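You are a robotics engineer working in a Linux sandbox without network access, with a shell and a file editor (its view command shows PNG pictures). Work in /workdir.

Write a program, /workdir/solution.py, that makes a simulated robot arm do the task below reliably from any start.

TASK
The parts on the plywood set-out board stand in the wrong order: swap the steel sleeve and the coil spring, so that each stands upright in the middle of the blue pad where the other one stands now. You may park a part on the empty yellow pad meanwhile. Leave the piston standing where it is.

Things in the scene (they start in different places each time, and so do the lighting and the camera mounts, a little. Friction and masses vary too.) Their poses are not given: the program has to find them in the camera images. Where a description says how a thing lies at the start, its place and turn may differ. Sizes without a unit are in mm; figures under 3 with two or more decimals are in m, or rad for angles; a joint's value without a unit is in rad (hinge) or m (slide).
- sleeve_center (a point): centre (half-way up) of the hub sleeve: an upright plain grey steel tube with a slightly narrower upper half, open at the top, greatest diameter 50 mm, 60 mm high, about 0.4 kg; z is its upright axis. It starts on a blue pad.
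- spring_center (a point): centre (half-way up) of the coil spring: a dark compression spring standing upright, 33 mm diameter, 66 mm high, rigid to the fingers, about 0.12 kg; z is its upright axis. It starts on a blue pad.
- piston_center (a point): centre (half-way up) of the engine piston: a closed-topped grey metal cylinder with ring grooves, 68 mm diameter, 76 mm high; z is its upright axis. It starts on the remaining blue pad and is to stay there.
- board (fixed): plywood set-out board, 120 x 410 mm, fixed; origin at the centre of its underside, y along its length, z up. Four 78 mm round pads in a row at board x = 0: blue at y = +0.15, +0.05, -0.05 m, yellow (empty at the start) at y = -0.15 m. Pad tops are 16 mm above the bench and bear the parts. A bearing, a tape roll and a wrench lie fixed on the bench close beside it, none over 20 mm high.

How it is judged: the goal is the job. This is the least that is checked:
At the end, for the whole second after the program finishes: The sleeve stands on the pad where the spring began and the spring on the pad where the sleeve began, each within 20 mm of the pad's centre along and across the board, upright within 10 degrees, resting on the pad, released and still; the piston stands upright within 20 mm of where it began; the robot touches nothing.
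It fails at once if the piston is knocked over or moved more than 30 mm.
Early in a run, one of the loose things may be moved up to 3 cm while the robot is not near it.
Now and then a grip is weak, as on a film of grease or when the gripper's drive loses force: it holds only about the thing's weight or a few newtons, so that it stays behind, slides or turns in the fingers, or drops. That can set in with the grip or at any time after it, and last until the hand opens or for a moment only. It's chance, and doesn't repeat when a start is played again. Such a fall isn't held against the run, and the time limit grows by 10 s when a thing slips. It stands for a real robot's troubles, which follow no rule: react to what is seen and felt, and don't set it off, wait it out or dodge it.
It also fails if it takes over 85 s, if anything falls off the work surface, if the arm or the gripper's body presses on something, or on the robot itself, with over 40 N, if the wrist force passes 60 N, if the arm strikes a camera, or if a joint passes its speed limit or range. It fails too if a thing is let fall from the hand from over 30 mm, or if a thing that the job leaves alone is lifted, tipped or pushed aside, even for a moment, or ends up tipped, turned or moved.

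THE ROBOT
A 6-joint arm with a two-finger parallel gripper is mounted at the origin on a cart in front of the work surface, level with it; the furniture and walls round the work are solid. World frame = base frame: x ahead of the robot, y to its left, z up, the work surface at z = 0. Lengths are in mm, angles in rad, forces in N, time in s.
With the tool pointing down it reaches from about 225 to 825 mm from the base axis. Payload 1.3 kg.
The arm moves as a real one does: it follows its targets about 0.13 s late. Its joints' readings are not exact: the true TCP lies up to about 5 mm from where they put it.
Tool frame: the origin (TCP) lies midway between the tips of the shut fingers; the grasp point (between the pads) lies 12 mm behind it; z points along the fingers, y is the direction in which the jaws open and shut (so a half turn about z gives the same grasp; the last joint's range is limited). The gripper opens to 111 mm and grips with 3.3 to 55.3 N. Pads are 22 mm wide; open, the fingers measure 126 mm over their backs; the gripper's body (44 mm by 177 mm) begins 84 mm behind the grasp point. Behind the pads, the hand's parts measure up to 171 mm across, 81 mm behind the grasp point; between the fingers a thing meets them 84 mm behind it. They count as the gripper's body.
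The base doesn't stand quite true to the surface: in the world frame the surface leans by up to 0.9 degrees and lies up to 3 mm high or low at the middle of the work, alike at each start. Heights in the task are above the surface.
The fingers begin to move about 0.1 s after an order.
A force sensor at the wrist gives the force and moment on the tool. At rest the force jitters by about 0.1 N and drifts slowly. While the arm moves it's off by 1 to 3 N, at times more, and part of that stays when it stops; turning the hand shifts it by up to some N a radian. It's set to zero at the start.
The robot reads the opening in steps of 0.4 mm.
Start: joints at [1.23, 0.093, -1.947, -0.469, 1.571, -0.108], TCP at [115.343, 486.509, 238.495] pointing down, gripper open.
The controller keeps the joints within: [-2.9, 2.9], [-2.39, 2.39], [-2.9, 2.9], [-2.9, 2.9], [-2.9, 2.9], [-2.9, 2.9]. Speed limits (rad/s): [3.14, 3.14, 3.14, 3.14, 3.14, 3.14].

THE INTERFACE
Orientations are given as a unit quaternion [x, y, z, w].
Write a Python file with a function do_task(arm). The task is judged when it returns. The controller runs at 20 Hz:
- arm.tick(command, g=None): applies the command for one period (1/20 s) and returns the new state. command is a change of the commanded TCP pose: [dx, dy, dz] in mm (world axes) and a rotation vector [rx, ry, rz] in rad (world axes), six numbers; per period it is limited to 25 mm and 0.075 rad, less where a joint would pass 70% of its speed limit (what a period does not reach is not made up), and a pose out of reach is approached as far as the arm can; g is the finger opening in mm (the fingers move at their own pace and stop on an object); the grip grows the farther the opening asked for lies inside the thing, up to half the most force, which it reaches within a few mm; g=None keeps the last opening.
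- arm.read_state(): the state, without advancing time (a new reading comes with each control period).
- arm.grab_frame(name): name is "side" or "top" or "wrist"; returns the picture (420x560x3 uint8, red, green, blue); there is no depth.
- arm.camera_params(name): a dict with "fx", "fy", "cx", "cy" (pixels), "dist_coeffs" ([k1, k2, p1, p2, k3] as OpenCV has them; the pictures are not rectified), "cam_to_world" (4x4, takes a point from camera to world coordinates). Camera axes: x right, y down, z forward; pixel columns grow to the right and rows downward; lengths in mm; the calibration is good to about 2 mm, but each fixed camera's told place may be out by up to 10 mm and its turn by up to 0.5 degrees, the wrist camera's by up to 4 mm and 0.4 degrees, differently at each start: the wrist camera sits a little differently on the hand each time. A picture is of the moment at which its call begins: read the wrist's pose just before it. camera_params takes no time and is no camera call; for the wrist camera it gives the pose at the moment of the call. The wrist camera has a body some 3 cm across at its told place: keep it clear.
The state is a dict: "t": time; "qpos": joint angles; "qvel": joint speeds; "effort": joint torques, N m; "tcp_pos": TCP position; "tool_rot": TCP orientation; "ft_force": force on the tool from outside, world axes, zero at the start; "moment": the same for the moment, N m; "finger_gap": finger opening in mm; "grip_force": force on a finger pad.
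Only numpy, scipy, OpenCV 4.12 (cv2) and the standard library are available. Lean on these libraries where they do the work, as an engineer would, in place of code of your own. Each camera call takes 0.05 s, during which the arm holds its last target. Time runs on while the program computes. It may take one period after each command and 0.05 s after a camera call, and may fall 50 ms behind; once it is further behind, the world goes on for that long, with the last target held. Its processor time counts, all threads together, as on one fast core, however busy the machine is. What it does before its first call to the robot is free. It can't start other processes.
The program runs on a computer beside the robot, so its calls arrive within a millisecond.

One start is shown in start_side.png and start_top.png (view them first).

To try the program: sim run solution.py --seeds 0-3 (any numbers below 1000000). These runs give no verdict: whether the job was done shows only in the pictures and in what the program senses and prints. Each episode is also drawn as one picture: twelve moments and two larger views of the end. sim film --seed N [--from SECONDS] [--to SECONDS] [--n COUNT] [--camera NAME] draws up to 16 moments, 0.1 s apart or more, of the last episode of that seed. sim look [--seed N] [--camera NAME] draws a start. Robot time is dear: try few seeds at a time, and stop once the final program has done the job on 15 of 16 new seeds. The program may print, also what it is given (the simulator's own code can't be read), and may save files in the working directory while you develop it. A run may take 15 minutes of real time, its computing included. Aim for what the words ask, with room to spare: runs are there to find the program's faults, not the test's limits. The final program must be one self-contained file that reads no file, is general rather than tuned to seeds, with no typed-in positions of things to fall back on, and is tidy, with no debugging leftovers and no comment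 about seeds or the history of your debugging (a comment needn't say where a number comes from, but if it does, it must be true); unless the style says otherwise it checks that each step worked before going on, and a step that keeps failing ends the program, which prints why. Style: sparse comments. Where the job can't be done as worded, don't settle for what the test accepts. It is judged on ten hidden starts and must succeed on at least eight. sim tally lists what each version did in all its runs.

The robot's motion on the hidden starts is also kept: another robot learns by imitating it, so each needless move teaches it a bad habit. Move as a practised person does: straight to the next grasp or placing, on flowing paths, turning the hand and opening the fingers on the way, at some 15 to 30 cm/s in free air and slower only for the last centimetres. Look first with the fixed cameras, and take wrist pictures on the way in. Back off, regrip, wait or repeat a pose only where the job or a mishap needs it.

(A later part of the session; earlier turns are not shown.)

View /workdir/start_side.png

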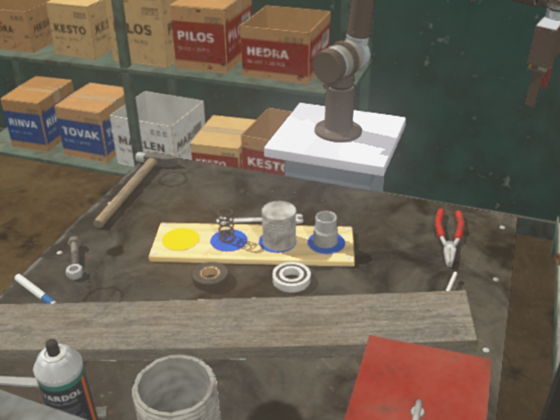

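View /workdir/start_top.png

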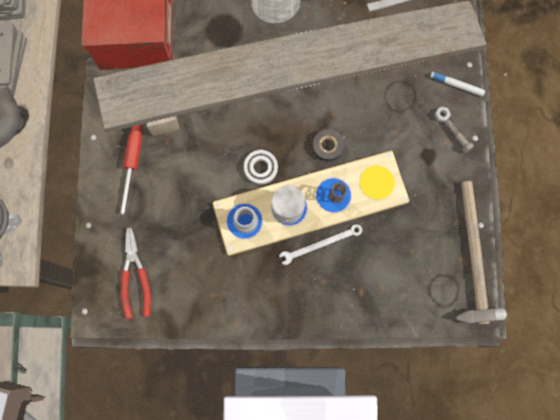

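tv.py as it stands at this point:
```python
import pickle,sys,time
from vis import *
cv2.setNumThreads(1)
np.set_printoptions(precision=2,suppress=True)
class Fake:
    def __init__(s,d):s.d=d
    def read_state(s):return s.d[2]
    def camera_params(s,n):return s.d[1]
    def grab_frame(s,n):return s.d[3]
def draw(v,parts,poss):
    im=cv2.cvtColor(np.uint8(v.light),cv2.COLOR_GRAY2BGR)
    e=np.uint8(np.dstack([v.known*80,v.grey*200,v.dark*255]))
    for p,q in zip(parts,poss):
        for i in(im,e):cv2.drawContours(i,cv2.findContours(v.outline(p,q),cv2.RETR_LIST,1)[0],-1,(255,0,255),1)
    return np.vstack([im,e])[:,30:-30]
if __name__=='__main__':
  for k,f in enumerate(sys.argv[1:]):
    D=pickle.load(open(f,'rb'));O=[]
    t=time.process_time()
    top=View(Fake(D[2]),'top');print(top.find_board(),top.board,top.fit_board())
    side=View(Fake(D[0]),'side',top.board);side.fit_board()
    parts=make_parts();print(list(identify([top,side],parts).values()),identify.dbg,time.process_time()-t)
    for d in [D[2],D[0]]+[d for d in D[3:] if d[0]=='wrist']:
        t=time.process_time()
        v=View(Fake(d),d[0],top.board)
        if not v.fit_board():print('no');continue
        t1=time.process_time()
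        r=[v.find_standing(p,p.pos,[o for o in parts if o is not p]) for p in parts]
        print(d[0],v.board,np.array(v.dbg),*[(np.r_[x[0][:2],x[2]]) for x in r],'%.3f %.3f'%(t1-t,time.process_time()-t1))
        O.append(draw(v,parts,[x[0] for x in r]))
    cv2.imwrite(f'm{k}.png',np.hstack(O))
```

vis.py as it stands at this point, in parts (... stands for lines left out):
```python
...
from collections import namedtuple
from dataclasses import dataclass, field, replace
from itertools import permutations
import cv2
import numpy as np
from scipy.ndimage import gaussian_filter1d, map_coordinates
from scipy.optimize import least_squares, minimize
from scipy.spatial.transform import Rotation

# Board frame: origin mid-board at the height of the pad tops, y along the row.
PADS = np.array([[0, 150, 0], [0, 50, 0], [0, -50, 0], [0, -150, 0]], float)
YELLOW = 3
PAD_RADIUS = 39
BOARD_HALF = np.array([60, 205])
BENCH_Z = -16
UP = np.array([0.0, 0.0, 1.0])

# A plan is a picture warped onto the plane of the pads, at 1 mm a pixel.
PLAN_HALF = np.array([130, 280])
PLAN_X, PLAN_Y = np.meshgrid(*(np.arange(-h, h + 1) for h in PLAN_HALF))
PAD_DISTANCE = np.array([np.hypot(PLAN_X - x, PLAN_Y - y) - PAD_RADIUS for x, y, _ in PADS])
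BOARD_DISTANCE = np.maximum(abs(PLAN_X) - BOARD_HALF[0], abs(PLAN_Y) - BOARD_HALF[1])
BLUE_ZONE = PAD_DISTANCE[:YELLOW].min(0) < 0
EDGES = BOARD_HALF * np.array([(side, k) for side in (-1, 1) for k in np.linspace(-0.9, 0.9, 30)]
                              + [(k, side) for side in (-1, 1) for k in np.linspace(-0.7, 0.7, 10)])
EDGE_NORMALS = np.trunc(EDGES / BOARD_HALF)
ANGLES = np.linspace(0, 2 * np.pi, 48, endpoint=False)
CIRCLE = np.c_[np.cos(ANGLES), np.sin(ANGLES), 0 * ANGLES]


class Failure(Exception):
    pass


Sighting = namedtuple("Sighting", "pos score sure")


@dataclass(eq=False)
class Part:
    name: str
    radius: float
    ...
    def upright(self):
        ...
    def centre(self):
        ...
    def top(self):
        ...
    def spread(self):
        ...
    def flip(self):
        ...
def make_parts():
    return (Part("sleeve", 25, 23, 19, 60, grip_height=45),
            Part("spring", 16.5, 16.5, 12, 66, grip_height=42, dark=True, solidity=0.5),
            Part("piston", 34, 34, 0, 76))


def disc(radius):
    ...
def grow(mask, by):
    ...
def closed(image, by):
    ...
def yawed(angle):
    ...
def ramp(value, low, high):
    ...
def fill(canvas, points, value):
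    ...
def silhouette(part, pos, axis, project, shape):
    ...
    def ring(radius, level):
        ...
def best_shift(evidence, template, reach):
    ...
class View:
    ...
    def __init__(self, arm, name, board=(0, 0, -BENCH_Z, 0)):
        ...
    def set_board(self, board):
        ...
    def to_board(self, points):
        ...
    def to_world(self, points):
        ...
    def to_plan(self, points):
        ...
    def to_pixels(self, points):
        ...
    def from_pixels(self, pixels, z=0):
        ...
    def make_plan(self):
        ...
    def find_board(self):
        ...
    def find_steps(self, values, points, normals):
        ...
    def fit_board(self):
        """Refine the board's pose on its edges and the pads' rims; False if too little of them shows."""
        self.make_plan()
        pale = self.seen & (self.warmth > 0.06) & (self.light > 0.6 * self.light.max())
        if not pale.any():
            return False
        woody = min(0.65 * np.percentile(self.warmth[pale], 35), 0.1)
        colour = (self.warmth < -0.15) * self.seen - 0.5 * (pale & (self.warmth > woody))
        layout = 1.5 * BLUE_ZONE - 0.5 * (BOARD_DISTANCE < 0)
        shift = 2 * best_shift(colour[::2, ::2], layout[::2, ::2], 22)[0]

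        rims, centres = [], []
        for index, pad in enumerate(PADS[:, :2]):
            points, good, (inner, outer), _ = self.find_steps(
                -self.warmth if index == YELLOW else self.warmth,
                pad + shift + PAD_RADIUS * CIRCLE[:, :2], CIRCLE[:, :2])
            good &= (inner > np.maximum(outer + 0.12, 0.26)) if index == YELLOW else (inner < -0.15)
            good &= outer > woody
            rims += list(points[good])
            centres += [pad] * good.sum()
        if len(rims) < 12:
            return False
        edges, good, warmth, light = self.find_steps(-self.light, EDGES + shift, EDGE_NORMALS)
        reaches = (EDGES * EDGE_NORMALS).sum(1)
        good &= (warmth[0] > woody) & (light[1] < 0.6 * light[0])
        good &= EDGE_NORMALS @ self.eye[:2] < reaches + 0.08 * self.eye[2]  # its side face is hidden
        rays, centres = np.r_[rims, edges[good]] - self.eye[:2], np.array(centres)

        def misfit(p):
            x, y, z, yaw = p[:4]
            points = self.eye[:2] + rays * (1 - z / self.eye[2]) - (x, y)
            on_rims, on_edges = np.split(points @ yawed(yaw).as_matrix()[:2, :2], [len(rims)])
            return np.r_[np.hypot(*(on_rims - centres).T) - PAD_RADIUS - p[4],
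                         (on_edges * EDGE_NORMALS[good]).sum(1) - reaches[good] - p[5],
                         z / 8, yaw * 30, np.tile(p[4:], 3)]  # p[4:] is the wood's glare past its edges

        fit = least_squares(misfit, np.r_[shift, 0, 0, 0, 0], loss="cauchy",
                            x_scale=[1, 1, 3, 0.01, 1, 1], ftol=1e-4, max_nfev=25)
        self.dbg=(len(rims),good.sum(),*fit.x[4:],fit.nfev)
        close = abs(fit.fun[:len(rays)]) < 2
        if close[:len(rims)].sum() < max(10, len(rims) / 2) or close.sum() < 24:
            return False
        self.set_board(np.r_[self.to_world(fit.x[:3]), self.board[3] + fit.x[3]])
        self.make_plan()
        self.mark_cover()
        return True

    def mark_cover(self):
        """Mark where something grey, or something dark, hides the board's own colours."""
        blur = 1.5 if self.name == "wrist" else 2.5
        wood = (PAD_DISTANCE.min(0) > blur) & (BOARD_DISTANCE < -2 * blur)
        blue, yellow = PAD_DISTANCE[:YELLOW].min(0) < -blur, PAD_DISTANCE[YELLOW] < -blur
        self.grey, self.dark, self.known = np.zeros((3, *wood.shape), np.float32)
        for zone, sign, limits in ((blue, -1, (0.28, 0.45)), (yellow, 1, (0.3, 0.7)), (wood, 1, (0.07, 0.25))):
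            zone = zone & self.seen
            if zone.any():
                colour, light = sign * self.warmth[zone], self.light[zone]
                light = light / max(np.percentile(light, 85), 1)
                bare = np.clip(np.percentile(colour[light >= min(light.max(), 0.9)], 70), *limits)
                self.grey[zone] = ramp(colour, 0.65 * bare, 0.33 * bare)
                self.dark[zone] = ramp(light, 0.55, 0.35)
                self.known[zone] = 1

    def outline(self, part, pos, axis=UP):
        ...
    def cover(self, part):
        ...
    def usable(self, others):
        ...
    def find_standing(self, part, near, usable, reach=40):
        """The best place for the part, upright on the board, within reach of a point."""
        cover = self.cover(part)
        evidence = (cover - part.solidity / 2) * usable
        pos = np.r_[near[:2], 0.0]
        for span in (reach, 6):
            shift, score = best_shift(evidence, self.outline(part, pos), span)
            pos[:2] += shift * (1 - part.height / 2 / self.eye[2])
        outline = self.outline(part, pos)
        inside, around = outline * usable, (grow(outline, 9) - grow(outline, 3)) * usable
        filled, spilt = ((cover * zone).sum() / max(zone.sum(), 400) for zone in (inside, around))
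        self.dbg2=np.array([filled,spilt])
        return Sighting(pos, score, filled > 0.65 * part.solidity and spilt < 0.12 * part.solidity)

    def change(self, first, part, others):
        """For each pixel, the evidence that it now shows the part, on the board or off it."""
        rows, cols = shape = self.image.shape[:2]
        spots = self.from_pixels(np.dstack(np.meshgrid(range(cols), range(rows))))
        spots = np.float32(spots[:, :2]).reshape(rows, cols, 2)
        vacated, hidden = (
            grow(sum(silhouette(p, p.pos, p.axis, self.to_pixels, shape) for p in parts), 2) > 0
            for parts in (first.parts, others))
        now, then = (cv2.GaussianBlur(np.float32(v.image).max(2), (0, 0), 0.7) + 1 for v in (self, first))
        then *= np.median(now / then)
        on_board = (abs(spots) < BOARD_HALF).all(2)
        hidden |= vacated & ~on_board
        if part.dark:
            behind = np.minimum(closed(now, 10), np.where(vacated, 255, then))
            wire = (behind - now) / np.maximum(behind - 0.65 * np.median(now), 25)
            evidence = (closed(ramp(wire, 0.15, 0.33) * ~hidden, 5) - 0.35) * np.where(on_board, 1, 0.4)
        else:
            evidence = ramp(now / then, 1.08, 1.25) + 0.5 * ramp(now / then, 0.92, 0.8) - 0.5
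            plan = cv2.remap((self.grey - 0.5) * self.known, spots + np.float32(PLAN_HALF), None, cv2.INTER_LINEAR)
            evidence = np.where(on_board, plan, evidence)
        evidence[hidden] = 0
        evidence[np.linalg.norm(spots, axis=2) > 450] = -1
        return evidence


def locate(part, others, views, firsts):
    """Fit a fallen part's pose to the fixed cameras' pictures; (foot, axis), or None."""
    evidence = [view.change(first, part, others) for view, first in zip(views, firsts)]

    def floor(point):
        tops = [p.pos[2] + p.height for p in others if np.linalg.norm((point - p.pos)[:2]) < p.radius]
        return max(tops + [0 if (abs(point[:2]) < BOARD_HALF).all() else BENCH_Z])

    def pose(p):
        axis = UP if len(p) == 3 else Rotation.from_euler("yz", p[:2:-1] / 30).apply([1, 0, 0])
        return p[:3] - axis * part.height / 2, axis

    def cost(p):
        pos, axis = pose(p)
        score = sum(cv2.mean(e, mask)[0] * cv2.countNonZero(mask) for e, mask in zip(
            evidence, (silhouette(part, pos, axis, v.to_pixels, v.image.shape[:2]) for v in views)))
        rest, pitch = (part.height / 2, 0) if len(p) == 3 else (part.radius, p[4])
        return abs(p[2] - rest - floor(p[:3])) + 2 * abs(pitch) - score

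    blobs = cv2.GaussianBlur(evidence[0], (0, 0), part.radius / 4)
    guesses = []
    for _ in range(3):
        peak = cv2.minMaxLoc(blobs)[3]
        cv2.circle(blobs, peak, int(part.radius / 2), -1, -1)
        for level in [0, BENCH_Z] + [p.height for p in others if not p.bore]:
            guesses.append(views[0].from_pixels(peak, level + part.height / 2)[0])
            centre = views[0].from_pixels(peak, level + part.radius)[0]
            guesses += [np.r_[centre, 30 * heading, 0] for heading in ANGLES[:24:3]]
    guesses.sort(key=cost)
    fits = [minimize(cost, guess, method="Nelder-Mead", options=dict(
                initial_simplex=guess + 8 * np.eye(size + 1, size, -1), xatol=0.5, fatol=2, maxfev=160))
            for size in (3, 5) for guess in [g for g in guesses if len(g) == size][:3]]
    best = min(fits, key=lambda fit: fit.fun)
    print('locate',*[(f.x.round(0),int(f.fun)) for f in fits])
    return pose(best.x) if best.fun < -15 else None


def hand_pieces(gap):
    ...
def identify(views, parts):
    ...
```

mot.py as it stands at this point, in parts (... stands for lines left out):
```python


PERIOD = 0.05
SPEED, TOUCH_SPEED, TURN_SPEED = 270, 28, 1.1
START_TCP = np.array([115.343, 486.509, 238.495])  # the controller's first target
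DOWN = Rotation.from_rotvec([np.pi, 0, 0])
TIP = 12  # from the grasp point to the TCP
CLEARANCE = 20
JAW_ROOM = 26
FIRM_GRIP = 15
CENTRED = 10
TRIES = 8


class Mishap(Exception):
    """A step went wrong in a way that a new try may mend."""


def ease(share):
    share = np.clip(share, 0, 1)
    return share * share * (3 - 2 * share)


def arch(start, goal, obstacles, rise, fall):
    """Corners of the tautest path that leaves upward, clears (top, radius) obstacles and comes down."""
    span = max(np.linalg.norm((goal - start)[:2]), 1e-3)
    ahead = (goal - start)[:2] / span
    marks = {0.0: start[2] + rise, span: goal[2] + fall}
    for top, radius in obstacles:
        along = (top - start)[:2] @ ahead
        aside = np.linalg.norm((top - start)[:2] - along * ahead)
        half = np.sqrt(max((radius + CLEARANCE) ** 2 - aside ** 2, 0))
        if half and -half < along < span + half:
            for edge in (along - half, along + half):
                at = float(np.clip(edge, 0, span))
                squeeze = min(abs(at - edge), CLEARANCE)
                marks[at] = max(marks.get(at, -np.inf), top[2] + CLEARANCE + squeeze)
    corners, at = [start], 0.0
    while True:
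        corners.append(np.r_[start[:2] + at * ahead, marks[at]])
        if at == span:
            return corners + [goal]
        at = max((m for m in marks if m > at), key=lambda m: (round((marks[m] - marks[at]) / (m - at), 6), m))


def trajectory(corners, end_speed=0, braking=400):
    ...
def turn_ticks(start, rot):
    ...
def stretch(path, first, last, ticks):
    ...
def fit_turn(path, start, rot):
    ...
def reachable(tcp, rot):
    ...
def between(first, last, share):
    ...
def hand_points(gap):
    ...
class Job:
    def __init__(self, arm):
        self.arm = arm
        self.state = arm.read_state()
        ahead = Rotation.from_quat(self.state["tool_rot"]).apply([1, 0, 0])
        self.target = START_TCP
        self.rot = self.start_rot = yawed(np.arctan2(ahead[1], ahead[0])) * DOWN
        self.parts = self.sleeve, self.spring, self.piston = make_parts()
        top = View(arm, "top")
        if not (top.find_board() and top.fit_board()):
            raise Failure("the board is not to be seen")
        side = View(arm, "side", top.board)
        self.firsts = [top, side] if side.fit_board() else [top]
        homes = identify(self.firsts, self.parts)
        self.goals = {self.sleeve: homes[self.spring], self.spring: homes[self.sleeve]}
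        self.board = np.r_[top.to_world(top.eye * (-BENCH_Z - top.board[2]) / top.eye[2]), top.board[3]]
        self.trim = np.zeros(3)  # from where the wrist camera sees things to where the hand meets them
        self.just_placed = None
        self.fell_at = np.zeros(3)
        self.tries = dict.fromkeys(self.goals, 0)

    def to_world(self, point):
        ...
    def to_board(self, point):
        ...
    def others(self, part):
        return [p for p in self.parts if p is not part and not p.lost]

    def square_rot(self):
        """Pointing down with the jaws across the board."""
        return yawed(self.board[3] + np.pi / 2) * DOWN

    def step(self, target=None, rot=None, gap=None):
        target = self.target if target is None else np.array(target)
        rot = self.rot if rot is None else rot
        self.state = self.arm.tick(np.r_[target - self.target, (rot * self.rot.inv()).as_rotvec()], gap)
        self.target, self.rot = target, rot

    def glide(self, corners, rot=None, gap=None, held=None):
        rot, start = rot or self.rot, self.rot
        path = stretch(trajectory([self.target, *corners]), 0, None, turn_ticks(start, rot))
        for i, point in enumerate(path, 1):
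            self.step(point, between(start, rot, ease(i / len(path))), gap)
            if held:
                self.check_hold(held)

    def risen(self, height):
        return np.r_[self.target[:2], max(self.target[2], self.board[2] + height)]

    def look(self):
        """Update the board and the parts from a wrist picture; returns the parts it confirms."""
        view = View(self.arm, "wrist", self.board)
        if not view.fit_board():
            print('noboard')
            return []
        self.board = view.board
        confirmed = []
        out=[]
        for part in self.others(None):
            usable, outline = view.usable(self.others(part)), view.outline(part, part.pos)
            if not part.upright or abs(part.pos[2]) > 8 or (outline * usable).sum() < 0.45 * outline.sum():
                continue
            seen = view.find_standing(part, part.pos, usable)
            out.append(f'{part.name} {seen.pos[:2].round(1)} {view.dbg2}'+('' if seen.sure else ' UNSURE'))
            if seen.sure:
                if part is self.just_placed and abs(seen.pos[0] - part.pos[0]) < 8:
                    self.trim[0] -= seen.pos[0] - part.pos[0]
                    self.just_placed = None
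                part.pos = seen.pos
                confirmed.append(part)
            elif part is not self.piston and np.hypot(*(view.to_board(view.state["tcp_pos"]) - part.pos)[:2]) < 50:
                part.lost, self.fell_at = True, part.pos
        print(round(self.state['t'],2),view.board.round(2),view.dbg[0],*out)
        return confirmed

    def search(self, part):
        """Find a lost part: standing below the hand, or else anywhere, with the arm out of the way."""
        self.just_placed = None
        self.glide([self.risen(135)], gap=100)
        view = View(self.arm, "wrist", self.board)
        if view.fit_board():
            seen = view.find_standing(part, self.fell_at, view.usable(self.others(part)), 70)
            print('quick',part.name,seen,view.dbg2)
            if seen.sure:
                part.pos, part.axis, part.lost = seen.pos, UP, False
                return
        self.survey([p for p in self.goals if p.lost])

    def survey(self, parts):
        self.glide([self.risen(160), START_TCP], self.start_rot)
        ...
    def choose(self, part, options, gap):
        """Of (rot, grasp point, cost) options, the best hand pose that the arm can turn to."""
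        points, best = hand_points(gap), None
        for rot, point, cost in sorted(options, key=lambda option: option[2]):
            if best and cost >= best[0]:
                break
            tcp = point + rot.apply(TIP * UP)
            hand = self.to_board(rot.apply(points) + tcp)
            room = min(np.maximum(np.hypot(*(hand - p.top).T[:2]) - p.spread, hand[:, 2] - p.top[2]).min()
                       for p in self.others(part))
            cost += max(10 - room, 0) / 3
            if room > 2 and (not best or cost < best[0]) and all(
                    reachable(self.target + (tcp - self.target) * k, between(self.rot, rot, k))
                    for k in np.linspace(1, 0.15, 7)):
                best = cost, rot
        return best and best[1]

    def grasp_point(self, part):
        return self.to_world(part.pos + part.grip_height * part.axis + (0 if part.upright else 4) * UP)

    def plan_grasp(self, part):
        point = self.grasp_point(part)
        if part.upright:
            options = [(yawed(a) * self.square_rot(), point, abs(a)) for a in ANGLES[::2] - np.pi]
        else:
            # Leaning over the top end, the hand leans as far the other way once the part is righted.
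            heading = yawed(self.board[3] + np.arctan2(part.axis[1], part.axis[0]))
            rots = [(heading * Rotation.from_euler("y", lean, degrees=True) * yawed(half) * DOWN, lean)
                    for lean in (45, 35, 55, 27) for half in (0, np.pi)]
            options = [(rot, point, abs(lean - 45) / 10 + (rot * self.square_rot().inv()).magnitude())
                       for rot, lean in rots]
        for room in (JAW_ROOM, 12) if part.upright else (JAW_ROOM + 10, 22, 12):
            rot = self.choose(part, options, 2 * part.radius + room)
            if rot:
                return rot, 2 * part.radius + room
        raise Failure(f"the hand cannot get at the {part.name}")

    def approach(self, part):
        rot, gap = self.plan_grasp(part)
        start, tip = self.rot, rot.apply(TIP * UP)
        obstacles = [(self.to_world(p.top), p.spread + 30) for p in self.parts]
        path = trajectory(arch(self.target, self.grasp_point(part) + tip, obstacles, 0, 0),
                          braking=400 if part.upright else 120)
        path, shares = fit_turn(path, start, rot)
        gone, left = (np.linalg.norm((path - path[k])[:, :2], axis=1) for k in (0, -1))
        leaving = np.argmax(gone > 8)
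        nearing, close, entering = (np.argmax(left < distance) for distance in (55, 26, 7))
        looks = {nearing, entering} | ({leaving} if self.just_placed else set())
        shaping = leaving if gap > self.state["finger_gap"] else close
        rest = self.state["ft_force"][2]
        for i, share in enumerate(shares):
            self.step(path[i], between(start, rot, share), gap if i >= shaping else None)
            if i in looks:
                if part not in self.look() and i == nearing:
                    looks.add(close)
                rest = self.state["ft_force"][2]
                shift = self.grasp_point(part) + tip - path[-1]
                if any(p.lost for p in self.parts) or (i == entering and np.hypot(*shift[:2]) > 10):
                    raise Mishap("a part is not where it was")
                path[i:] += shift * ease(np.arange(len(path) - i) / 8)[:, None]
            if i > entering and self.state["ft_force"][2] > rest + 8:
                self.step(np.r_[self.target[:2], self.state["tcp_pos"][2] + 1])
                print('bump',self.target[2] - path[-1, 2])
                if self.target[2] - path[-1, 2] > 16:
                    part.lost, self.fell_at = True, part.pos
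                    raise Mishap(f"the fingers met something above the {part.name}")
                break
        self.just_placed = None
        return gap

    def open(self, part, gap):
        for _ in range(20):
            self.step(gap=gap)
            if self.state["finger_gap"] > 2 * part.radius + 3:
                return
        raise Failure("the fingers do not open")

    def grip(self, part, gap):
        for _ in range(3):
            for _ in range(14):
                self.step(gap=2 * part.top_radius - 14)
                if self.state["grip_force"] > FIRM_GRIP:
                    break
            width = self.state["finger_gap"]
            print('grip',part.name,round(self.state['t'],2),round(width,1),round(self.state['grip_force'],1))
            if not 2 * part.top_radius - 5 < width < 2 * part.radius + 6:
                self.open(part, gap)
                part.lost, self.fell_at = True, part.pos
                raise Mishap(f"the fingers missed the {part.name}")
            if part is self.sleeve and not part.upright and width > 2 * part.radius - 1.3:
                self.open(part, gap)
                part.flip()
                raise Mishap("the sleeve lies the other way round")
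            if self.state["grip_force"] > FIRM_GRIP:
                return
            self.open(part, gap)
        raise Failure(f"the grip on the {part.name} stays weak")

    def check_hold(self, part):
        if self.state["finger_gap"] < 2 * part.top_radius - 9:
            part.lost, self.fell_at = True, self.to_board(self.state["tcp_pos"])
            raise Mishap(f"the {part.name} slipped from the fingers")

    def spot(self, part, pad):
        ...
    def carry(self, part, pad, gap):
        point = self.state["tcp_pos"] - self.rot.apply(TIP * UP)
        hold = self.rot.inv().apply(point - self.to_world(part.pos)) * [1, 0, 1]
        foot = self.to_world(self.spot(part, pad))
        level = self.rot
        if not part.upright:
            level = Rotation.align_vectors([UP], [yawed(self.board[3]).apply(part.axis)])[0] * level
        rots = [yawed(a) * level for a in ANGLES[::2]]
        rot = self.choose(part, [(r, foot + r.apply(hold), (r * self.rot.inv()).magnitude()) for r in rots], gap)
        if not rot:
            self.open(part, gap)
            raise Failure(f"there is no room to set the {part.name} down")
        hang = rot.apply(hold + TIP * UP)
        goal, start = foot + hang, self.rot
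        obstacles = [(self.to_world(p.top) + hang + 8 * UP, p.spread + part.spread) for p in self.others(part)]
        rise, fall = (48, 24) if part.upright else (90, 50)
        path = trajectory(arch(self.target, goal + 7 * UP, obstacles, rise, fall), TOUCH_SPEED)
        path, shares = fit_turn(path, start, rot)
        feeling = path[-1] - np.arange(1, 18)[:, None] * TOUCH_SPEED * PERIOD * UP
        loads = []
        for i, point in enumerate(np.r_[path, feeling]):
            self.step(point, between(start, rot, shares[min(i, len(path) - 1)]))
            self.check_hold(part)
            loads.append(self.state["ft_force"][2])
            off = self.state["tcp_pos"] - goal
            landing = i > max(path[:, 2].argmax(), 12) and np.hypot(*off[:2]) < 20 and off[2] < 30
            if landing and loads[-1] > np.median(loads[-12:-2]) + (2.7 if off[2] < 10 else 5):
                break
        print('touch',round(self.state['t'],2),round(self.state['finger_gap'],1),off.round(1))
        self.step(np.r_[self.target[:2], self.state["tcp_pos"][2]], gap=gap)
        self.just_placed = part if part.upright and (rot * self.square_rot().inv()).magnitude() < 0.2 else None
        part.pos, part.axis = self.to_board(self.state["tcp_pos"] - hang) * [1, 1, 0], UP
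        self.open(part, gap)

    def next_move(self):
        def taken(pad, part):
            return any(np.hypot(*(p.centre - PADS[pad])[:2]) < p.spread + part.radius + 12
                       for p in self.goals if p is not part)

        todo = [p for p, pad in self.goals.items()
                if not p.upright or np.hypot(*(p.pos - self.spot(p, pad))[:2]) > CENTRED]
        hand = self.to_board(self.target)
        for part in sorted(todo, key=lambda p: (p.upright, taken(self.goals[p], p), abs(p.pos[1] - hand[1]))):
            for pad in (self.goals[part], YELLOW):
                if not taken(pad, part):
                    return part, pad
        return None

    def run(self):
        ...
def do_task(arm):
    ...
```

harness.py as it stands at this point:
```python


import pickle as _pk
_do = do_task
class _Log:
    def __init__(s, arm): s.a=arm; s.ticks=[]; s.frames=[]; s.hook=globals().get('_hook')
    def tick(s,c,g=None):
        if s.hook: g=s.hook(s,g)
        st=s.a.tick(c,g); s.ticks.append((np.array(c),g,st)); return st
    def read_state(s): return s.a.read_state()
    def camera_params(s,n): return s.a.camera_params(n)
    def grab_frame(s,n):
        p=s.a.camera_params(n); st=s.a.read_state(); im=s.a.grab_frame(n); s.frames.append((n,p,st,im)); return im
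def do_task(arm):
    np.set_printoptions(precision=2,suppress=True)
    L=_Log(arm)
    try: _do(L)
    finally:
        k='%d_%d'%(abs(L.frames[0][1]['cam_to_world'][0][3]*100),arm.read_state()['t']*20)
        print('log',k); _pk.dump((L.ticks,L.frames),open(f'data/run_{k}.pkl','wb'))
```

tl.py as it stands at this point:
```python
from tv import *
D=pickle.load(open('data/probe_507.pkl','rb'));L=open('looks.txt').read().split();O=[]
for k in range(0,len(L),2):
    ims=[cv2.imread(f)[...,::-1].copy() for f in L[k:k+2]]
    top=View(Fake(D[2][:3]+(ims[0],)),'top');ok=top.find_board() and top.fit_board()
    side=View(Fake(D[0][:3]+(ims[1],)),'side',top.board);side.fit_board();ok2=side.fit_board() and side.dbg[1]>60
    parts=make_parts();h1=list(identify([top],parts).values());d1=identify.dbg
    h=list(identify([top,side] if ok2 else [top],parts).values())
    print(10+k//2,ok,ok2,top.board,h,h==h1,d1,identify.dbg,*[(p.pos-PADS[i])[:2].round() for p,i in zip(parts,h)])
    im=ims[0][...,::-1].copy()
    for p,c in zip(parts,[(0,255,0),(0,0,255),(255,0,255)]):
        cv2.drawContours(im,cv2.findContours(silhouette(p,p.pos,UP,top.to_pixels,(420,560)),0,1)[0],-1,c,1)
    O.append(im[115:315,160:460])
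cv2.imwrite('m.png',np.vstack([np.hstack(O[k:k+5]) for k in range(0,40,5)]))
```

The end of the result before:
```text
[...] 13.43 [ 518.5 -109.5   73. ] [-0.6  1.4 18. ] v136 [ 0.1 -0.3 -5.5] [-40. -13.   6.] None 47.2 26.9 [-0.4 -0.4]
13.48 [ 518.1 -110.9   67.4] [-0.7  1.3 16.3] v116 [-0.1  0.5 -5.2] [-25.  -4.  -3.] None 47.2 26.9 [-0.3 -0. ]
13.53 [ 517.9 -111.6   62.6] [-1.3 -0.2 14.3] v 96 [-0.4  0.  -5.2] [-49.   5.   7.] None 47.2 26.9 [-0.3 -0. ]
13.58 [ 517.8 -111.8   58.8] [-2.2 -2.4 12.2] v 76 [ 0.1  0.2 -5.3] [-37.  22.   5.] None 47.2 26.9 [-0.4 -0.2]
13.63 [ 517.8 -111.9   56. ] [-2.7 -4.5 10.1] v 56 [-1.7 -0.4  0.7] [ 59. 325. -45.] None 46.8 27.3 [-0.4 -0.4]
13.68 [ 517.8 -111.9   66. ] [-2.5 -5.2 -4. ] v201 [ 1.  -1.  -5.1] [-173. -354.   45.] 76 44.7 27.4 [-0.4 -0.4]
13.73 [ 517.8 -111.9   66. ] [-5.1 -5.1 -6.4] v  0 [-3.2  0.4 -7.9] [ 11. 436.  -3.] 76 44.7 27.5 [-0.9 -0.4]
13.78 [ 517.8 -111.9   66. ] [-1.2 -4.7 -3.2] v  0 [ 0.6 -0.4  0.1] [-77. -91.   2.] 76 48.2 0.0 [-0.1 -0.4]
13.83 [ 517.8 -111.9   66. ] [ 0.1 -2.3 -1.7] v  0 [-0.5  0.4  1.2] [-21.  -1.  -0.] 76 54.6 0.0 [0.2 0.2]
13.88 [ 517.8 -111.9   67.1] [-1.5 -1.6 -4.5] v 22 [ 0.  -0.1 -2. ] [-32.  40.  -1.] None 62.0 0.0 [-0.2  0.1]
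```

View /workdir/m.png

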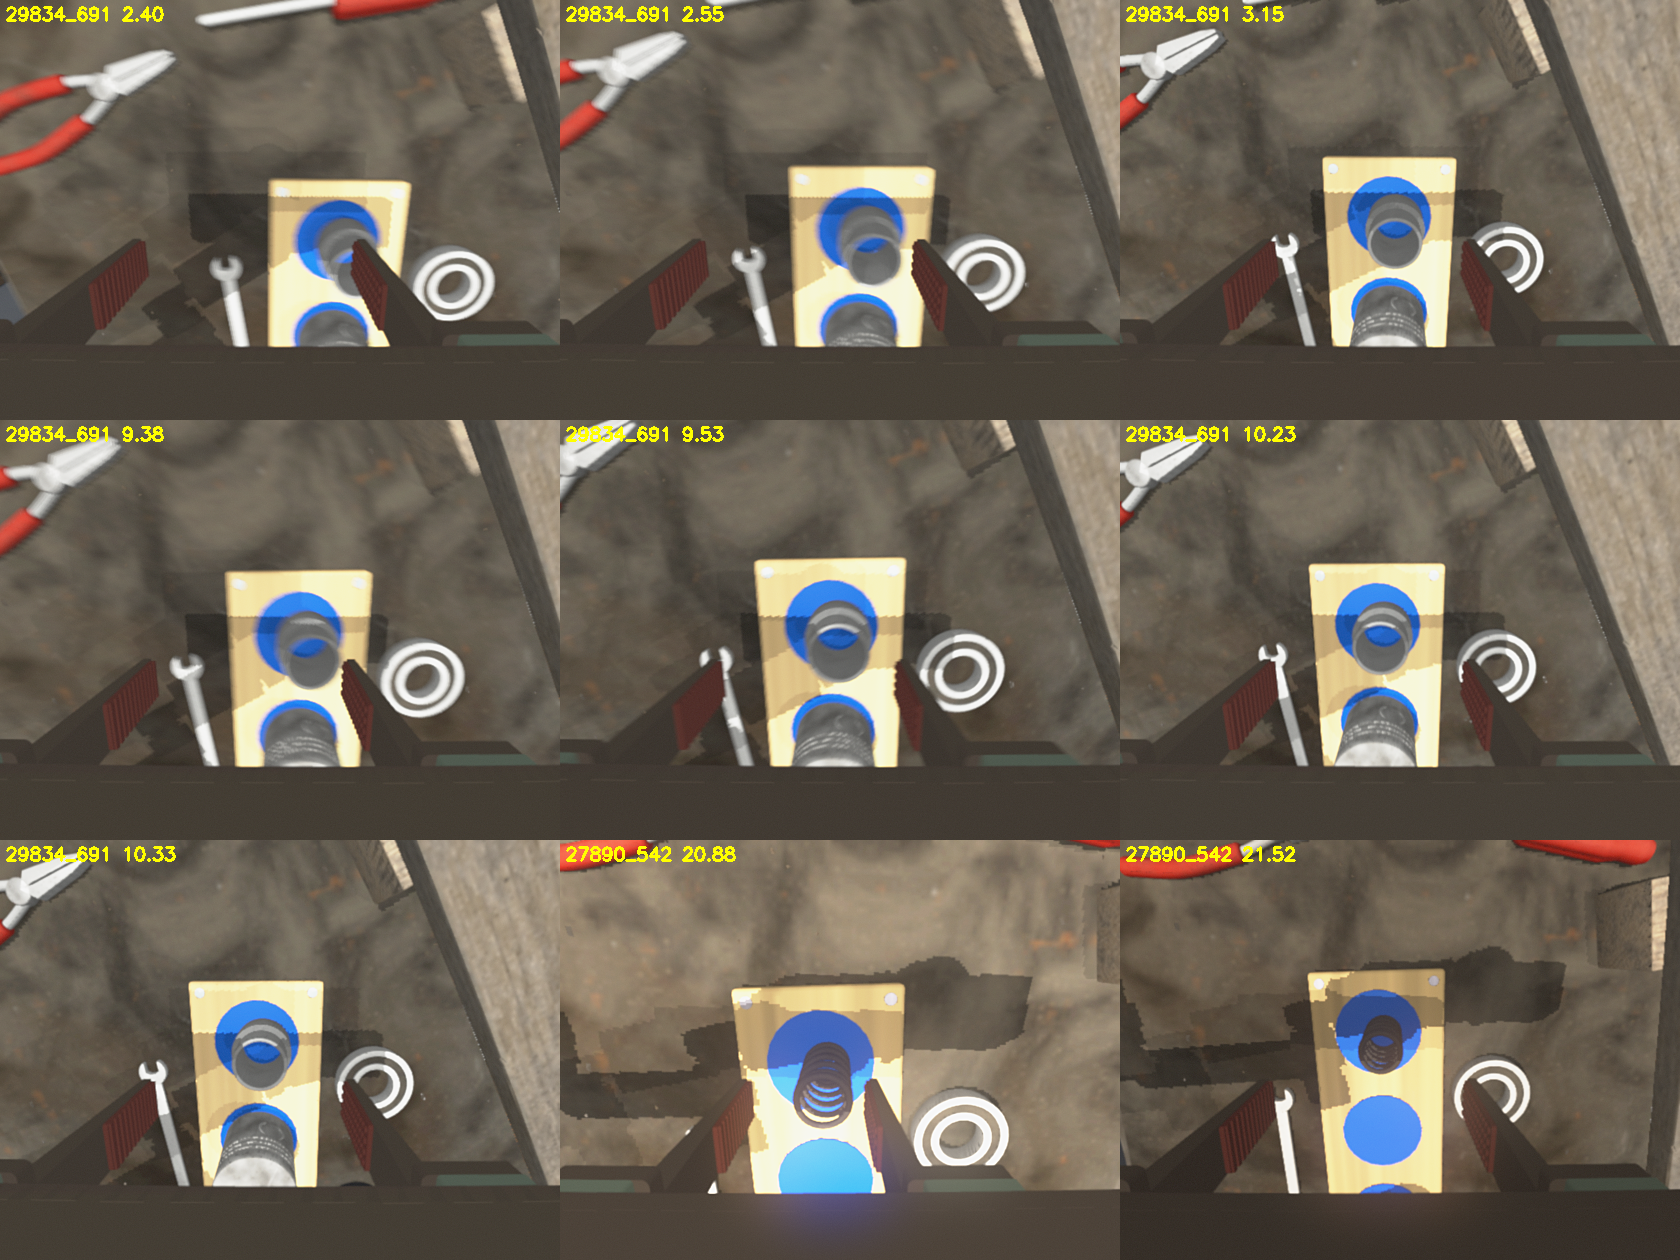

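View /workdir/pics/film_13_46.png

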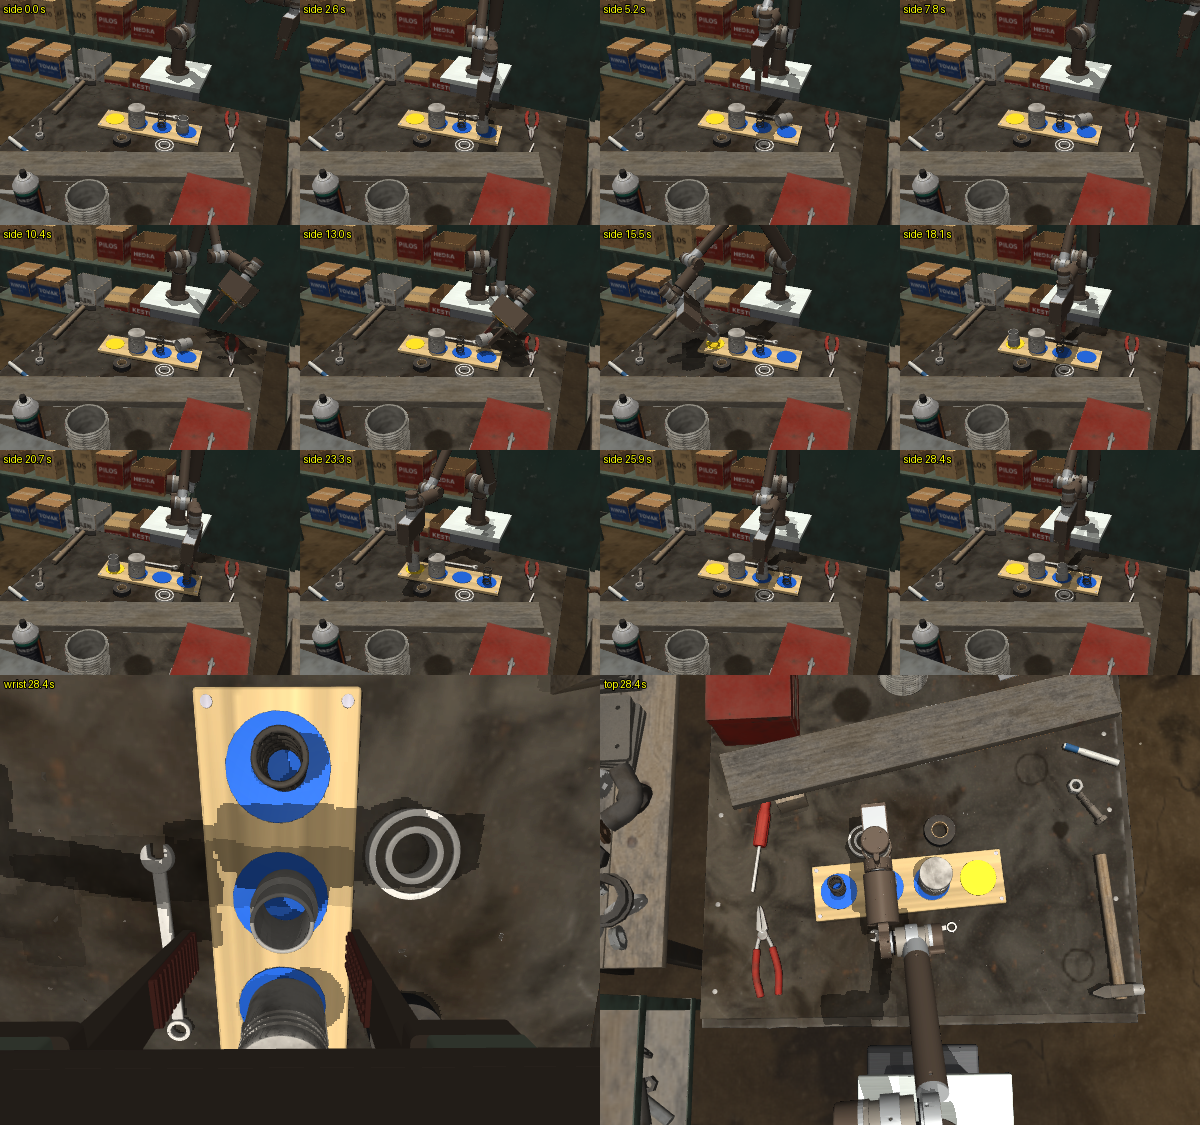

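```bash
cd /workdir; python3 - <<'E'
import re
s=open('vis.py').read()+open('mot.py').read()
def rep(a,b):
    global s
    assert s.count(a)==1,(a,s.count(a))
    s=s.replace(a,b)
s='\n'.join(l for l in s.split('\n') if not re.search(r"print\('|print\(round|\.dbg|out=\[\]",l))
rep('''Sighting = namedtuple("Sighting", "pos score sure")''','''class Mishap(Exception):
    """A step went wrong in a way that a new try may mend."""


Sighting = namedtuple("Sighting", "pos score likely sure")''')
rep('''TRIES = 8


class Mishap(Exception):
    """A step went wrong in a way that a new try may mend."""
''','TRIES = 8\n')
rep('class Failure(Exception):\n    pass','class Failure(Exception):\n    """The job cannot go on."""')
a=s.index("PERIOD = 0.05");b=s.index("def ease")
consts=s[a:b];s=s[:a]+s[b:]
rep("0 * ANGLES]\n\n\n","0 * ANGLES]\n\n"+consts)
rep("BENCH_Z = -16\n","BENCH_Z = -16\nBURNT_OUT = 244\n")
rep("good &= outer > woody","good &= (outer > woody) | (light[1] > BURNT_OUT) & (outer > -0.02)")
rep("(inner, outer), _ =","(inner, outer), light =")
rep("good &= (warmth[0] > woody) & (light[1]","good &= ((warmth[0] > woody) | (light[0] > BURNT_OUT)) & (light[1]")
rep('''                self.known[zone] = 1
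''','''                self.known[zone] = 1
        self.grey[self.light > BURNT_OUT] = 0
''')
rep('''        return Sighting(pos, score, filled > 0.65 * part.solidity and spilt < 0.12 * part.solidity)''',
'''        likely = filled > 0.62 * part.solidity and spilt < 0.13
        return Sighting(pos, score, likely, likely and filled > 0.5 and spilt < 0.08)''')
rep('''        evidence[hidden] = 0
''','''        evidence[hidden] = 0
        piston = first.parts[-1]
        if np.linalg.norm(piston.pos - others[-1].pos) < 4:
            crown = silhouette(piston, piston.pos, UP, self.to_pixels, shape) > 0
            evidence[crown] = 0.5 * closed(ramp(abs(now / then - 1), 0.12, 0.25), 3)[crown]
''')
rep('''    guesses = []
    for _ in range(3):''','''    guesses = [others[-1].top + UP * part.height / 2]
    for _ in range(3):''')
rep("[0, BENCH_Z] + [p.height for p in others if not p.bore]","(0, BENCH_Z, others[-1].height)")
rep("grip_height=45","grip_height=30")
rep('''        return self.to_world(part.pos + part.grip_height * part.axis + (0 if part.upright else 4) * UP)''',
'''        if part.upright:
            return self.to_world(part.pos + part.grip_height * UP)
        return self.to_world(part.pos + 46 * part.axis + 4 * UP)''')
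rep('''            if seen.sure:
                if part is self.just_placed and abs(seen.pos[0] - part.pos[0]) < 8:
                    self.trim[0] -= seen.pos[0] - part.pos[0]
                    self.just_placed = None
                part.pos = seen.pos
                confirmed.append(part)
            elif part is not self.piston and np.hypot(*(view.to_board(view.state["tcp_pos"]) - part.pos)[:2]) < 50:''',
'''            if seen.sure:
                confirmed.append(part)
            if seen.likely:
                if part is self.just_placed and apart(seen.pos, part.pos) < 13:
                    self.trim[0] -= 0.8 * (seen.pos[0] - part.pos[0])
                    self.just_placed = None
                part.pos = seen.pos
            elif part is not self.piston and apart(view.to_board(view.state["tcp_pos"]), part.pos) < 50:''')
rep('''        self.board = view.board
''','''        self.board, self.board_seen = view.board, True
''')
rep('''        self.just_placed = None
        self.fell_at = np.zeros(3)
''','''        self.board_seen = False
        self.just_placed = None
        self.fell_at = np.zeros(3)
        self.end_widths = []
''')
rep('''                rest = self.state["ft_force"][2]
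                shift''','''                if i == entering and part.upright and not self.board_seen:
                    self.lose(part, part.pos)
                rest = self.state["ft_force"][2]
                shift''')
s=s.replace("part.lost, self.fell_at = True, part.pos","self.lose(part, part.pos)")
rep('part.lost, self.fell_at = True, self.to_board(self.state["tcp_pos"])','self.lose(part, self.to_board(self.state["tcp_pos"]))')
rep('''    def look(self):''','''    def lose(self, part, near):
        part.lost, self.fell_at = True, near

    def look(self):''')
rep("({leaving} if self.just_placed else set())","({leaving} if self.target[2] < self.board[2] + 60 else set())")
rep('''            if part is self.sleeve and not part.upright and width > 2 * part.radius - 1.3:
''','''            if part is self.sleeve and not part.upright and self.holds_wide_end(width):
''')
rep('''    def grip(self, part, gap):''','''    def holds_wide_end(self, width):
        """The lying sleeve's ends look alike, so they are told apart by feel."""
        felt = self.end_widths
        wide = width > 2 * self.sleeve.radius - 1.4 and (not felt or len(felt) == 1 and width > felt[0])
        self.end_widths = felt + [width] if wide else []
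        return wide

    def grip(self, part, gap):''')
rep('''        obstacles = [(self.to_world(p.top) + hang + 8 * UP, p.spread + part.spread) for p in self.others(part)]
        rise, fall = (48, 24)''','''        # A part not yet visited may have shifted since it was seen.
        obstacles = [(self.to_world(p.top) + hang + 8 * UP, p.spread + part.spread + 25 * (self.tries.get(p) == 0))
                     for p in self.others(part)]
        rise, fall = (52, 26)''')
rep("        loads = []\n","        empty, loads = self.state[\"ft_force\"][2], []\n")
rep('''            if landing and loads[-1] > np.median(loads[-12:-2]) + (2.7 if off[2] < 10 else 5):
                break
''','''            if landing:
                carried = np.median(loads[-12:-2])
                if loads[-1] > (carried + 2.7 if off[2] < 10 else max(carried + 5, empty + 3)):
                    break
''')
rep('self.to_board(self.state["tcp_pos"] - hang) * [1, 1, 0], UP','self.spot(part, pad), UP')
rep('''gap=None, held=None):''','gap=None):')
rep('''            if held:
                self.check_hold(held)
''','')
rep('''def ramp(''','''def apart(a, b):
    return np.linalg.norm((a - b)[..., :2], axis=-1)


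def ramp(''')
rep("np.linalg.norm((point - p.pos)[:2])","apart(point, p.pos)")
rep("np.linalg.norm((goal - start)[:2])","apart(goal, start)")
rep("np.hypot(*(hand - p.top).T[:2])","apart(hand, p.top)")
rep("(np.linalg.norm((path - path[k])[:, :2], axis=1) for k in (0, -1))","apart(path, path[0]), apart(path, path[-1])")
rep("np.hypot(*(p.centre - PADS[pad])[:2])","apart(p.centre, PADS[pad])")
rep("np.hypot(*(p.pos - self.spot(p, pad))[:2])","apart(p.pos, self.spot(p, pad))")
open('solution.py','w').write(s)
E
cat > trace.py <<'E'


def _wrap(name,fmt):
    f=getattr(Job,name)
    def g(s,*a):
        r=None
        try:
            r=f(s,*a); return r
        finally: print(' ',name,'%.2f'%s.state['t'],fmt(s,a,r))
    setattr(Job,name,g)
_wrap('look',lambda s,a,r:' '.join(f'{p.name}{p.pos[:2].round(1)}' for p in r or []))
_wrap('grip',lambda s,a,r:(a[0].name,round(s.state['finger_gap'],1),round(s.state['grip_force'],1)))
_wrap('carry',lambda s,a,r:s.to_board(s.state['tcp_pos']))
_wrap('search',lambda s,a,r:(a[0].centre,a[0].axis))
E
cat > rp2.py <<'E'
import pickle,glob
src=open('solution.py').read().replace("        likely = filled","        self.dbg=np.array([filled,spilt])\n        likely = filled")
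exec(src)
from tv import Fake
np.set_printoptions(precision=2,suppress=True,linewidth=200)
for k,ts,name,near in [('29834_691',(2,11),'sleeve',(6,146)),('27890_542',(20.8,22),'spring',(4,148)),('27890_542',(10,12),'sleeve',(-40,129)),('29834_691',(23,25),'spring',(20,-80)),('31497_203',(5,6),'spring',(-40,90))]:
    D=pickle.load(open(f'data/run_{k}.pkl','rb'))[1]
    class A(Fake):
        def camera_params(s,n):
            s.d=[d for d in D if d[0]==n][0];return s.d[1]
    j=Job(A(D[0]));p=getattr(j,name);print(k,name,len(j.firsts))
    for d in D:
        if d[0]=='wrist' and ts[0]<d[2]['t']<ts[1]:
            v=View(Fake(d),'wrist',j.board)
            if v.fit_board():s=v.find_standing(p,np.array(near),v.usable(j.others(p)));print('  ',s.pos,s.likely,s.sure,v.dbg)
D=pickle.load(open('data/probe_507.pkl','rb'));L=open('looks.txt').read().split();r=[]
for k in range(0,len(L),2):
    ims={n:cv2.imread(f)[...,::-1].copy() for n,f in zip(('top','side'),L[k:k+2])}
    a=A(D[0]);a.grab_frame=ims.get;j=Job(a);r.append('%d%d/%d'%(j.goals[j.spring],j.goals[j.sleeve],len(j.firsts)))
print(*r)
E
python3 rp2.py; python3 tl.py | grep -oE "\[[0-2], [0-2]" | tr -d '[, ' | xargs
cat > shift.py <<'E'

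_init=Job.__init__
def _i(s,arm):
    _init(s,arm)
    rng=np.random.default_rng(int(s.board[0]*10))
    for p in s.goals:
        a=rng.uniform(0,6.28);print('top',p.name,p.pos);p.pos=p.pos+30*np.array([np.cos(a),np.sin(a),0])
Job.__init__=_i
E
(cat solution.py trace.py shift.py hook.py harness.py; echo "SALT=2;DELAY=(11,22)") > dev.py; sim run dev.py --seeds 27-31
```

```text
29834_691 sleeve 2
   [  7.79 146.     0.  ] True True [0.91 0.01]
   [  6.89 146.89   0.  ] True True [0.89 0.01]
   [  5.1  147.79   0.  ] True True [0.87 0.  ]
   [  6.89 146.     0.  ] True True [0.9  0.01]
   [  6.   147.78   0.  ] True True [0.89 0.  ]
   [  5.11 147.77   0.  ] True True [0.85 0.01]
   [  5.1  147.79   0.  ] True True [0.86 0.  ]
   [  5.1 147.8   0. ] True True [0.89 0.  ]
27890_542 spring 2
   [  4.86 148.86   0.  ] True True [0.72 0.  ]
   [  4.89 150.67   0.  ] True True [0.92 0.02]
27890_542 sleeve 2
   [-53.53 131.54   0.  ] True True [0.9  0.01]
   [-58.2 138.1   0. ] True True [0.88 0.  ]
   [-44.75 117.92   0.  ] True True [0.88 0.06]
29834_691 spring 2
   [ 12.14 -66.89   0.  ] True False [0.52 0.1 ]
   [ 16.52 -87.84   0.  ] False False [0.58 0.2 ]
   [ 24.33 -65.29   0.  ] False False [0.48 0.18]
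31497_203 spring 2
   [-40.    74.93   0.  ] True False [0.42 0.  ]
12 20 02 01 12 10 02 20 20 02 12 21 10 20 01 12 20 02 21 20 01 21 12 21 10 01 20 10 02 12 10 20 01 01 21 02 01 02 01 10
seed 27: ran (34.59 s, 0.54 s of it while the program computed)
  peaks (forces smoothed over 0.04 s; joint_speed as a share of its limit): {'wrist_N': 12.91, 'joint_speed': 0.58}
  printed:
    top sleeve [ 19.56 168.59   0.  ]
    top spring [ 18.54 -51.95   0.  ]
      look 2.45 
      look 2.65 sleeve[ 19.1 166. ]
      look 2.80 sleeve[ 17.3 166. ]
      grip 3.75 ('sleeve', 48.9, 27.6)
      carry 6.80 [   0.55 -148.89   11.73]
      look 7.30 sleeve[   5.2 -149.1] spring[ 17.8 -52.5]
      look 7.50 sleeve[   6.1 -149.1] spring[ 17.8 -53.4]
      look 7.85 sleeve[   5.2 -150. ] spring[ 18.7 -52.5] piston[-2.9 55.7]
      grip 8.75 ('spring', 32.7, 27.7)
    INJECT 9.3 2 12
      carry 9.85 [  5.95  74.35 134.1 ]
    Trying again: the spring slipped from the fingers.
      search 13.60 (array([ 99.06, -25.26,   0.11]), array([0.89, 0.44, 0.13]))
      look 17.29 
      look 17.54 
      look 17.84 
      grip 19.04 ('spring', 31.7, 29.7)
      carry 22.49 [ -9.77 150.78  40.47]
      look 22.89 spring[ -9.5 156.9] piston[-2.9 56.6]
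      look 24.89 sleeve[   6.1 -149.1] piston[-2.9 58.3]
      look 25.44 sleeve[   5.2 -149.1]
      grip 26.39 ('sleeve', 48.6, 27.6)
      carry 28.09 [  0.05 -49.77  17.49]
      look 28.59 sleeve[  3.5 -50. ] piston[-2.9 57.4]
      look 29.24 spring[-10.3 156. ] piston[-2.1 55.7]
      look 29.54 spring[-10.3 156. ]
      grip 30.44 ('spring', 32.7, 27.6)
      carry 32.34 [ -0.35 149.79  15.49]
      look 33.24 spring[ -2.6 150.9]
    Done: the sleeve and the spring are swapped.
    log 30161_665
seed 28: ran (20.97 s, 0.88 s of it while the program computed)
  peaks (forces smoothed over 0.04 s; joint_speed as a share of its limit): {'wrist_N': 9.22, 'joint_speed': 0.39}
  printed:
    top sleeve [-13.69 -48.04   0.  ]
    top spring [-17.56  54.88   0.  ]
      look 2.10 piston[ -4.  147.1]
      look 2.25 spring[-18.   55.8] piston[ -4.9 147.1]
      look 2.40 spring[-18.   54.9] piston[ -4.  146.2]
    Trying again: the fingers met something above the spring.
      search 6.65 (array([-18.69, -39.32,  32.04]), array([0., 0., 1.]))
      look 9.57 
      look 9.72 sleeve[-14.6 -47. ]
      look 9.88 
      grip 10.88 ('sleeve', 48.9, 27.6)
      carry 11.43 [-17.53 -49.27  74.02]
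    Trying again: the sleeve slipped from the fingers.
      search 11.93 (array([-16.63, -49.27,  30.  ]), array([0., 0., 1.]))
      look 12.03 
      grip 13.38 ('sleeve', 48.9, 27.7)
    INJECT 14.375 2 21
      carry 14.93 [ 3.54 42.07 34.47]
    Trying again: the sleeve slipped from the fingers.
      search 19.12 (array([-14.27,  88.66,  25.54]), array([ 0.46,  0.89, -0.04]))
    Stopped: the hand cannot get at the sleeve.
    log 28093_393
seed 29: ran (25.13 s, 0.38 s of it while the program computed)
  peaks (forces smoothed over 0.04 s; joint_speed as a share of its limit): {'wrist_N': 6.89, 'joint_speed': 0.29}
  printed:
    top sleeve [  9.78 -55.87   0.  ]
    top spring [ 19.51 166.59   0.  ]
      look 1.95 
      look 2.10 
      look 2.25 spring[ 18.7 165.5]
      grip 3.20 ('spring', 32.7, 27.7)
    INJECT 3.7 1 11
      carry 4.25 [ 11.95  37.85 132.61]
    Trying again: the spring slipped from the fingers.
      search 7.75 (array([ 16.03, 122.91,  32.49]), array([0., 0., 1.]))
      look 10.28 
      look 10.43 spring[ 15.1 121.1] piston[-4.9 44.5]
      look 10.63 spring[ 15.1 122. ] piston[-5.7 44.5]
      grip 11.58 ('spring', 32.7, 27.6)
      carry 14.43 [   1.47 -148.38   25.41]
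      look 14.88 sleeve[  9.3 -55.2] spring[   5.1 -149.1]
      look 15.13 sleeve[  9.3 -55.2] spring[   5.1 -149.1]
      look 15.43 sleeve[  8.4 -54.3] spring[   5.1 -150.9] piston[-5.7 47.1]
      grip 16.38 ('sleeve', 48.6, 27.6)
      carry 18.73 [ -0.03 149.58  20.33]
      look 19.18 sleeve[  0. 150.]
      look 20.18 spring[   5.1 -150.9] piston[-5.7 46.2]
      look 20.48 spring[   5.1 -149.1]
      grip 21.38 ('spring', 32.7, 27.6)
      carry 22.98 [  1.03 -49.47  31.28]
      look 23.78 spring[  0.9 -49.1] piston[-5.7 46.2]
    Done: the sleeve and the spring are swapped.
    log 31309_476
seed 30: ran (16.02 s, 0.53 s of it while the program computed)
  peaks (forces smoothed over 0.04 s; joint_speed as a share of its limit): {'wrist_N': 9.9, 'joint_speed': 0.33}
  printed:
    top sleeve [-14.67 133.37   0.  ]
    top spring [-11.71  53.9    0.  ]
      look 1.76 
      look 1.96 sleeve[-13.4 132.8]
      look 2.11 sleeve[-13.4 131.9]
    Trying again: the fingers met something above the sleeve.
      search 3.16 (array([-17.87, 131.88,  30.  ]), array([0., 0., 1.]))
      look 3.26 sleeve[-17.9 131.9] spring[-11.6  52. ]
      grip 4.61 ('sleeve', 48.9, 27.7)
    INJECT 5.4083 1 17
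      carry 5.96 [ -6.47 -48.54 120.21]
    Trying again: the sleeve slipped from the fingers.
      search 9.76 (array([-7.66, 18.22, 23.96]), array([0.41, 0.9 , 0.13]))
      look 12.47 
      look 12.72 piston[  3.9 -55.2]
      look 12.97 
      grip 14.72 ('sleeve', 58.8, 0.0)
    Trying again: the sleeve lies the other way round.
    Stopped: the hand cannot get at the sleeve.
    log 27541_294
seed 31: ran (58.65 s, 1.5 s of it while the program computed)
  peaks (forces smoothed over 0.04 s; joint_speed as a share of its limit): {'wrist_N': 16.74, 'joint_speed': 0.7}
  printed:
    top sleeve [ -9.78 -66.63   0.  ]
    top spring [-18.54  31.46   0.  ]
      look 2.95 sleeve[-10.2 -65.3] spring[-18.8  31.8]
      look 3.25 sleeve[-10.2 -66.2] spring[-17.9  31.8]
      grip 4.20 ('sleeve', 48.9, 27.7)
      carry 6.20 [-0.94 49.16 26.07]
      look 6.25 piston[  1.1 144. ]
    Trying again: a part is not where it was.
      search 10.80 (array([88.38, 35.8 ,  7.72]), array([ 0.45, -0.89, -0.01]))
      look 14.77 piston[  0.3 149.1]
      look 15.02 piston[  0.3 149.1]
      look 15.27 
      grip 16.92 ('sleeve', 58.8, 0.0)
    Trying again: the sleeve lies the other way round.
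      look 16.97 
      look 18.57 
      look 18.82 
      grip 20.92 ('sleeve', 48.6, 29.9)
    INJECT 21.7167 3 17
      carry 22.27 [69.68 52.81 80.16]
    Trying again: the sleeve slipped from the fingers.
      search 26.67 (array([86.19, 42.4 ,  9.81]), array([ 0.53, -0.84, -0.1 ]))
      look 30.10 piston[  0.3 149.1]
      look 30.35 piston[  0.3 149.1]
      look 30.60 
      grip 32.25 ('sleeve', 58.8, 0.0)
    Trying again: the sleeve lies the other way round.
      look 32.30 
      look 34.00 
      look 34.20 
      grip 36.25 ('sleeve', 47.9, 30.9)
      carry 39.65 [ 1.56 49.66 42.53]
      look 40.00 sleeve[12.  42.3]
      look 42.50 sleeve[13.8 44.9]
      look 43.40 sleeve[13.8 44.9]
      look 43.85 sleeve[12.9 45.8]
      grip 45.15 ('spring', 30.6, 27.3)
      carry 49.35 [ 47.45 -64.04  14.31]
      look 50.40 sleeve[ 8.8 45.8]
      look 51.50 sleeve[10.5 44. ] spring[ 40.1 -62.2]
      look 52.70 sleeve[10.5 44. ] spring[ 40.9 -63.1] piston[  0.3 149.1]
    Trying again: the fingers met something above the sleeve.
      search 53.90 (array([ 9.62, 43.1 , 30.  ]), array([0., 0., 1.]))
      look 54.00 sleeve[ 9.6 43.1] spring[ 40.9 -63.1] piston[  0.3 148.3]
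    Trying again: the fingers met something above the sleeve.
      search 55.60 (array([ 4.24, 39.51, 30.  ]), array([0., 0., 1.]))
      look 55.70 sleeve[ 4.2 39.5] spring[ 40.9 -63.1] piston[  0.3 148.3]
    Trying again: the fingers met something above the sleeve.
      search 57.25 (array([-3.83, 36.82, 30.  ]), array([0., 0., 1.]))
    Stopped: the sleeve is not in its place after 8 tries.
    log 28449_1146
seed 27 drawn, picture: /workdir/pics/film_18_27.png
seed 28 drawn, picture: /workdir/pics/film_18_28.png
seed 29 drawn, picture: /workdir/pics/film_18_29.png
seed 30 drawn, picture: /workdir/pics/film_18_30.png
seed 31 drawn, picture: /workdir/pics/film_18_31.png
5 run
Traceback (most recent call last):
  File "/workdir/rp2.py", line 19, in <module>
    a=A(D[0]);a.grab_frame=ims.get;j=Job(a);r.append('%d%d/%d'%(j.goals[j.spring],j.goals[j.sleeve],len(j.firsts)))
                                     ~~~^^^
  File "<string>", line 538, in __init__
  File "<string>", line 415, in identify
Failure: the sleeve is not to be seen on a blue pad
```

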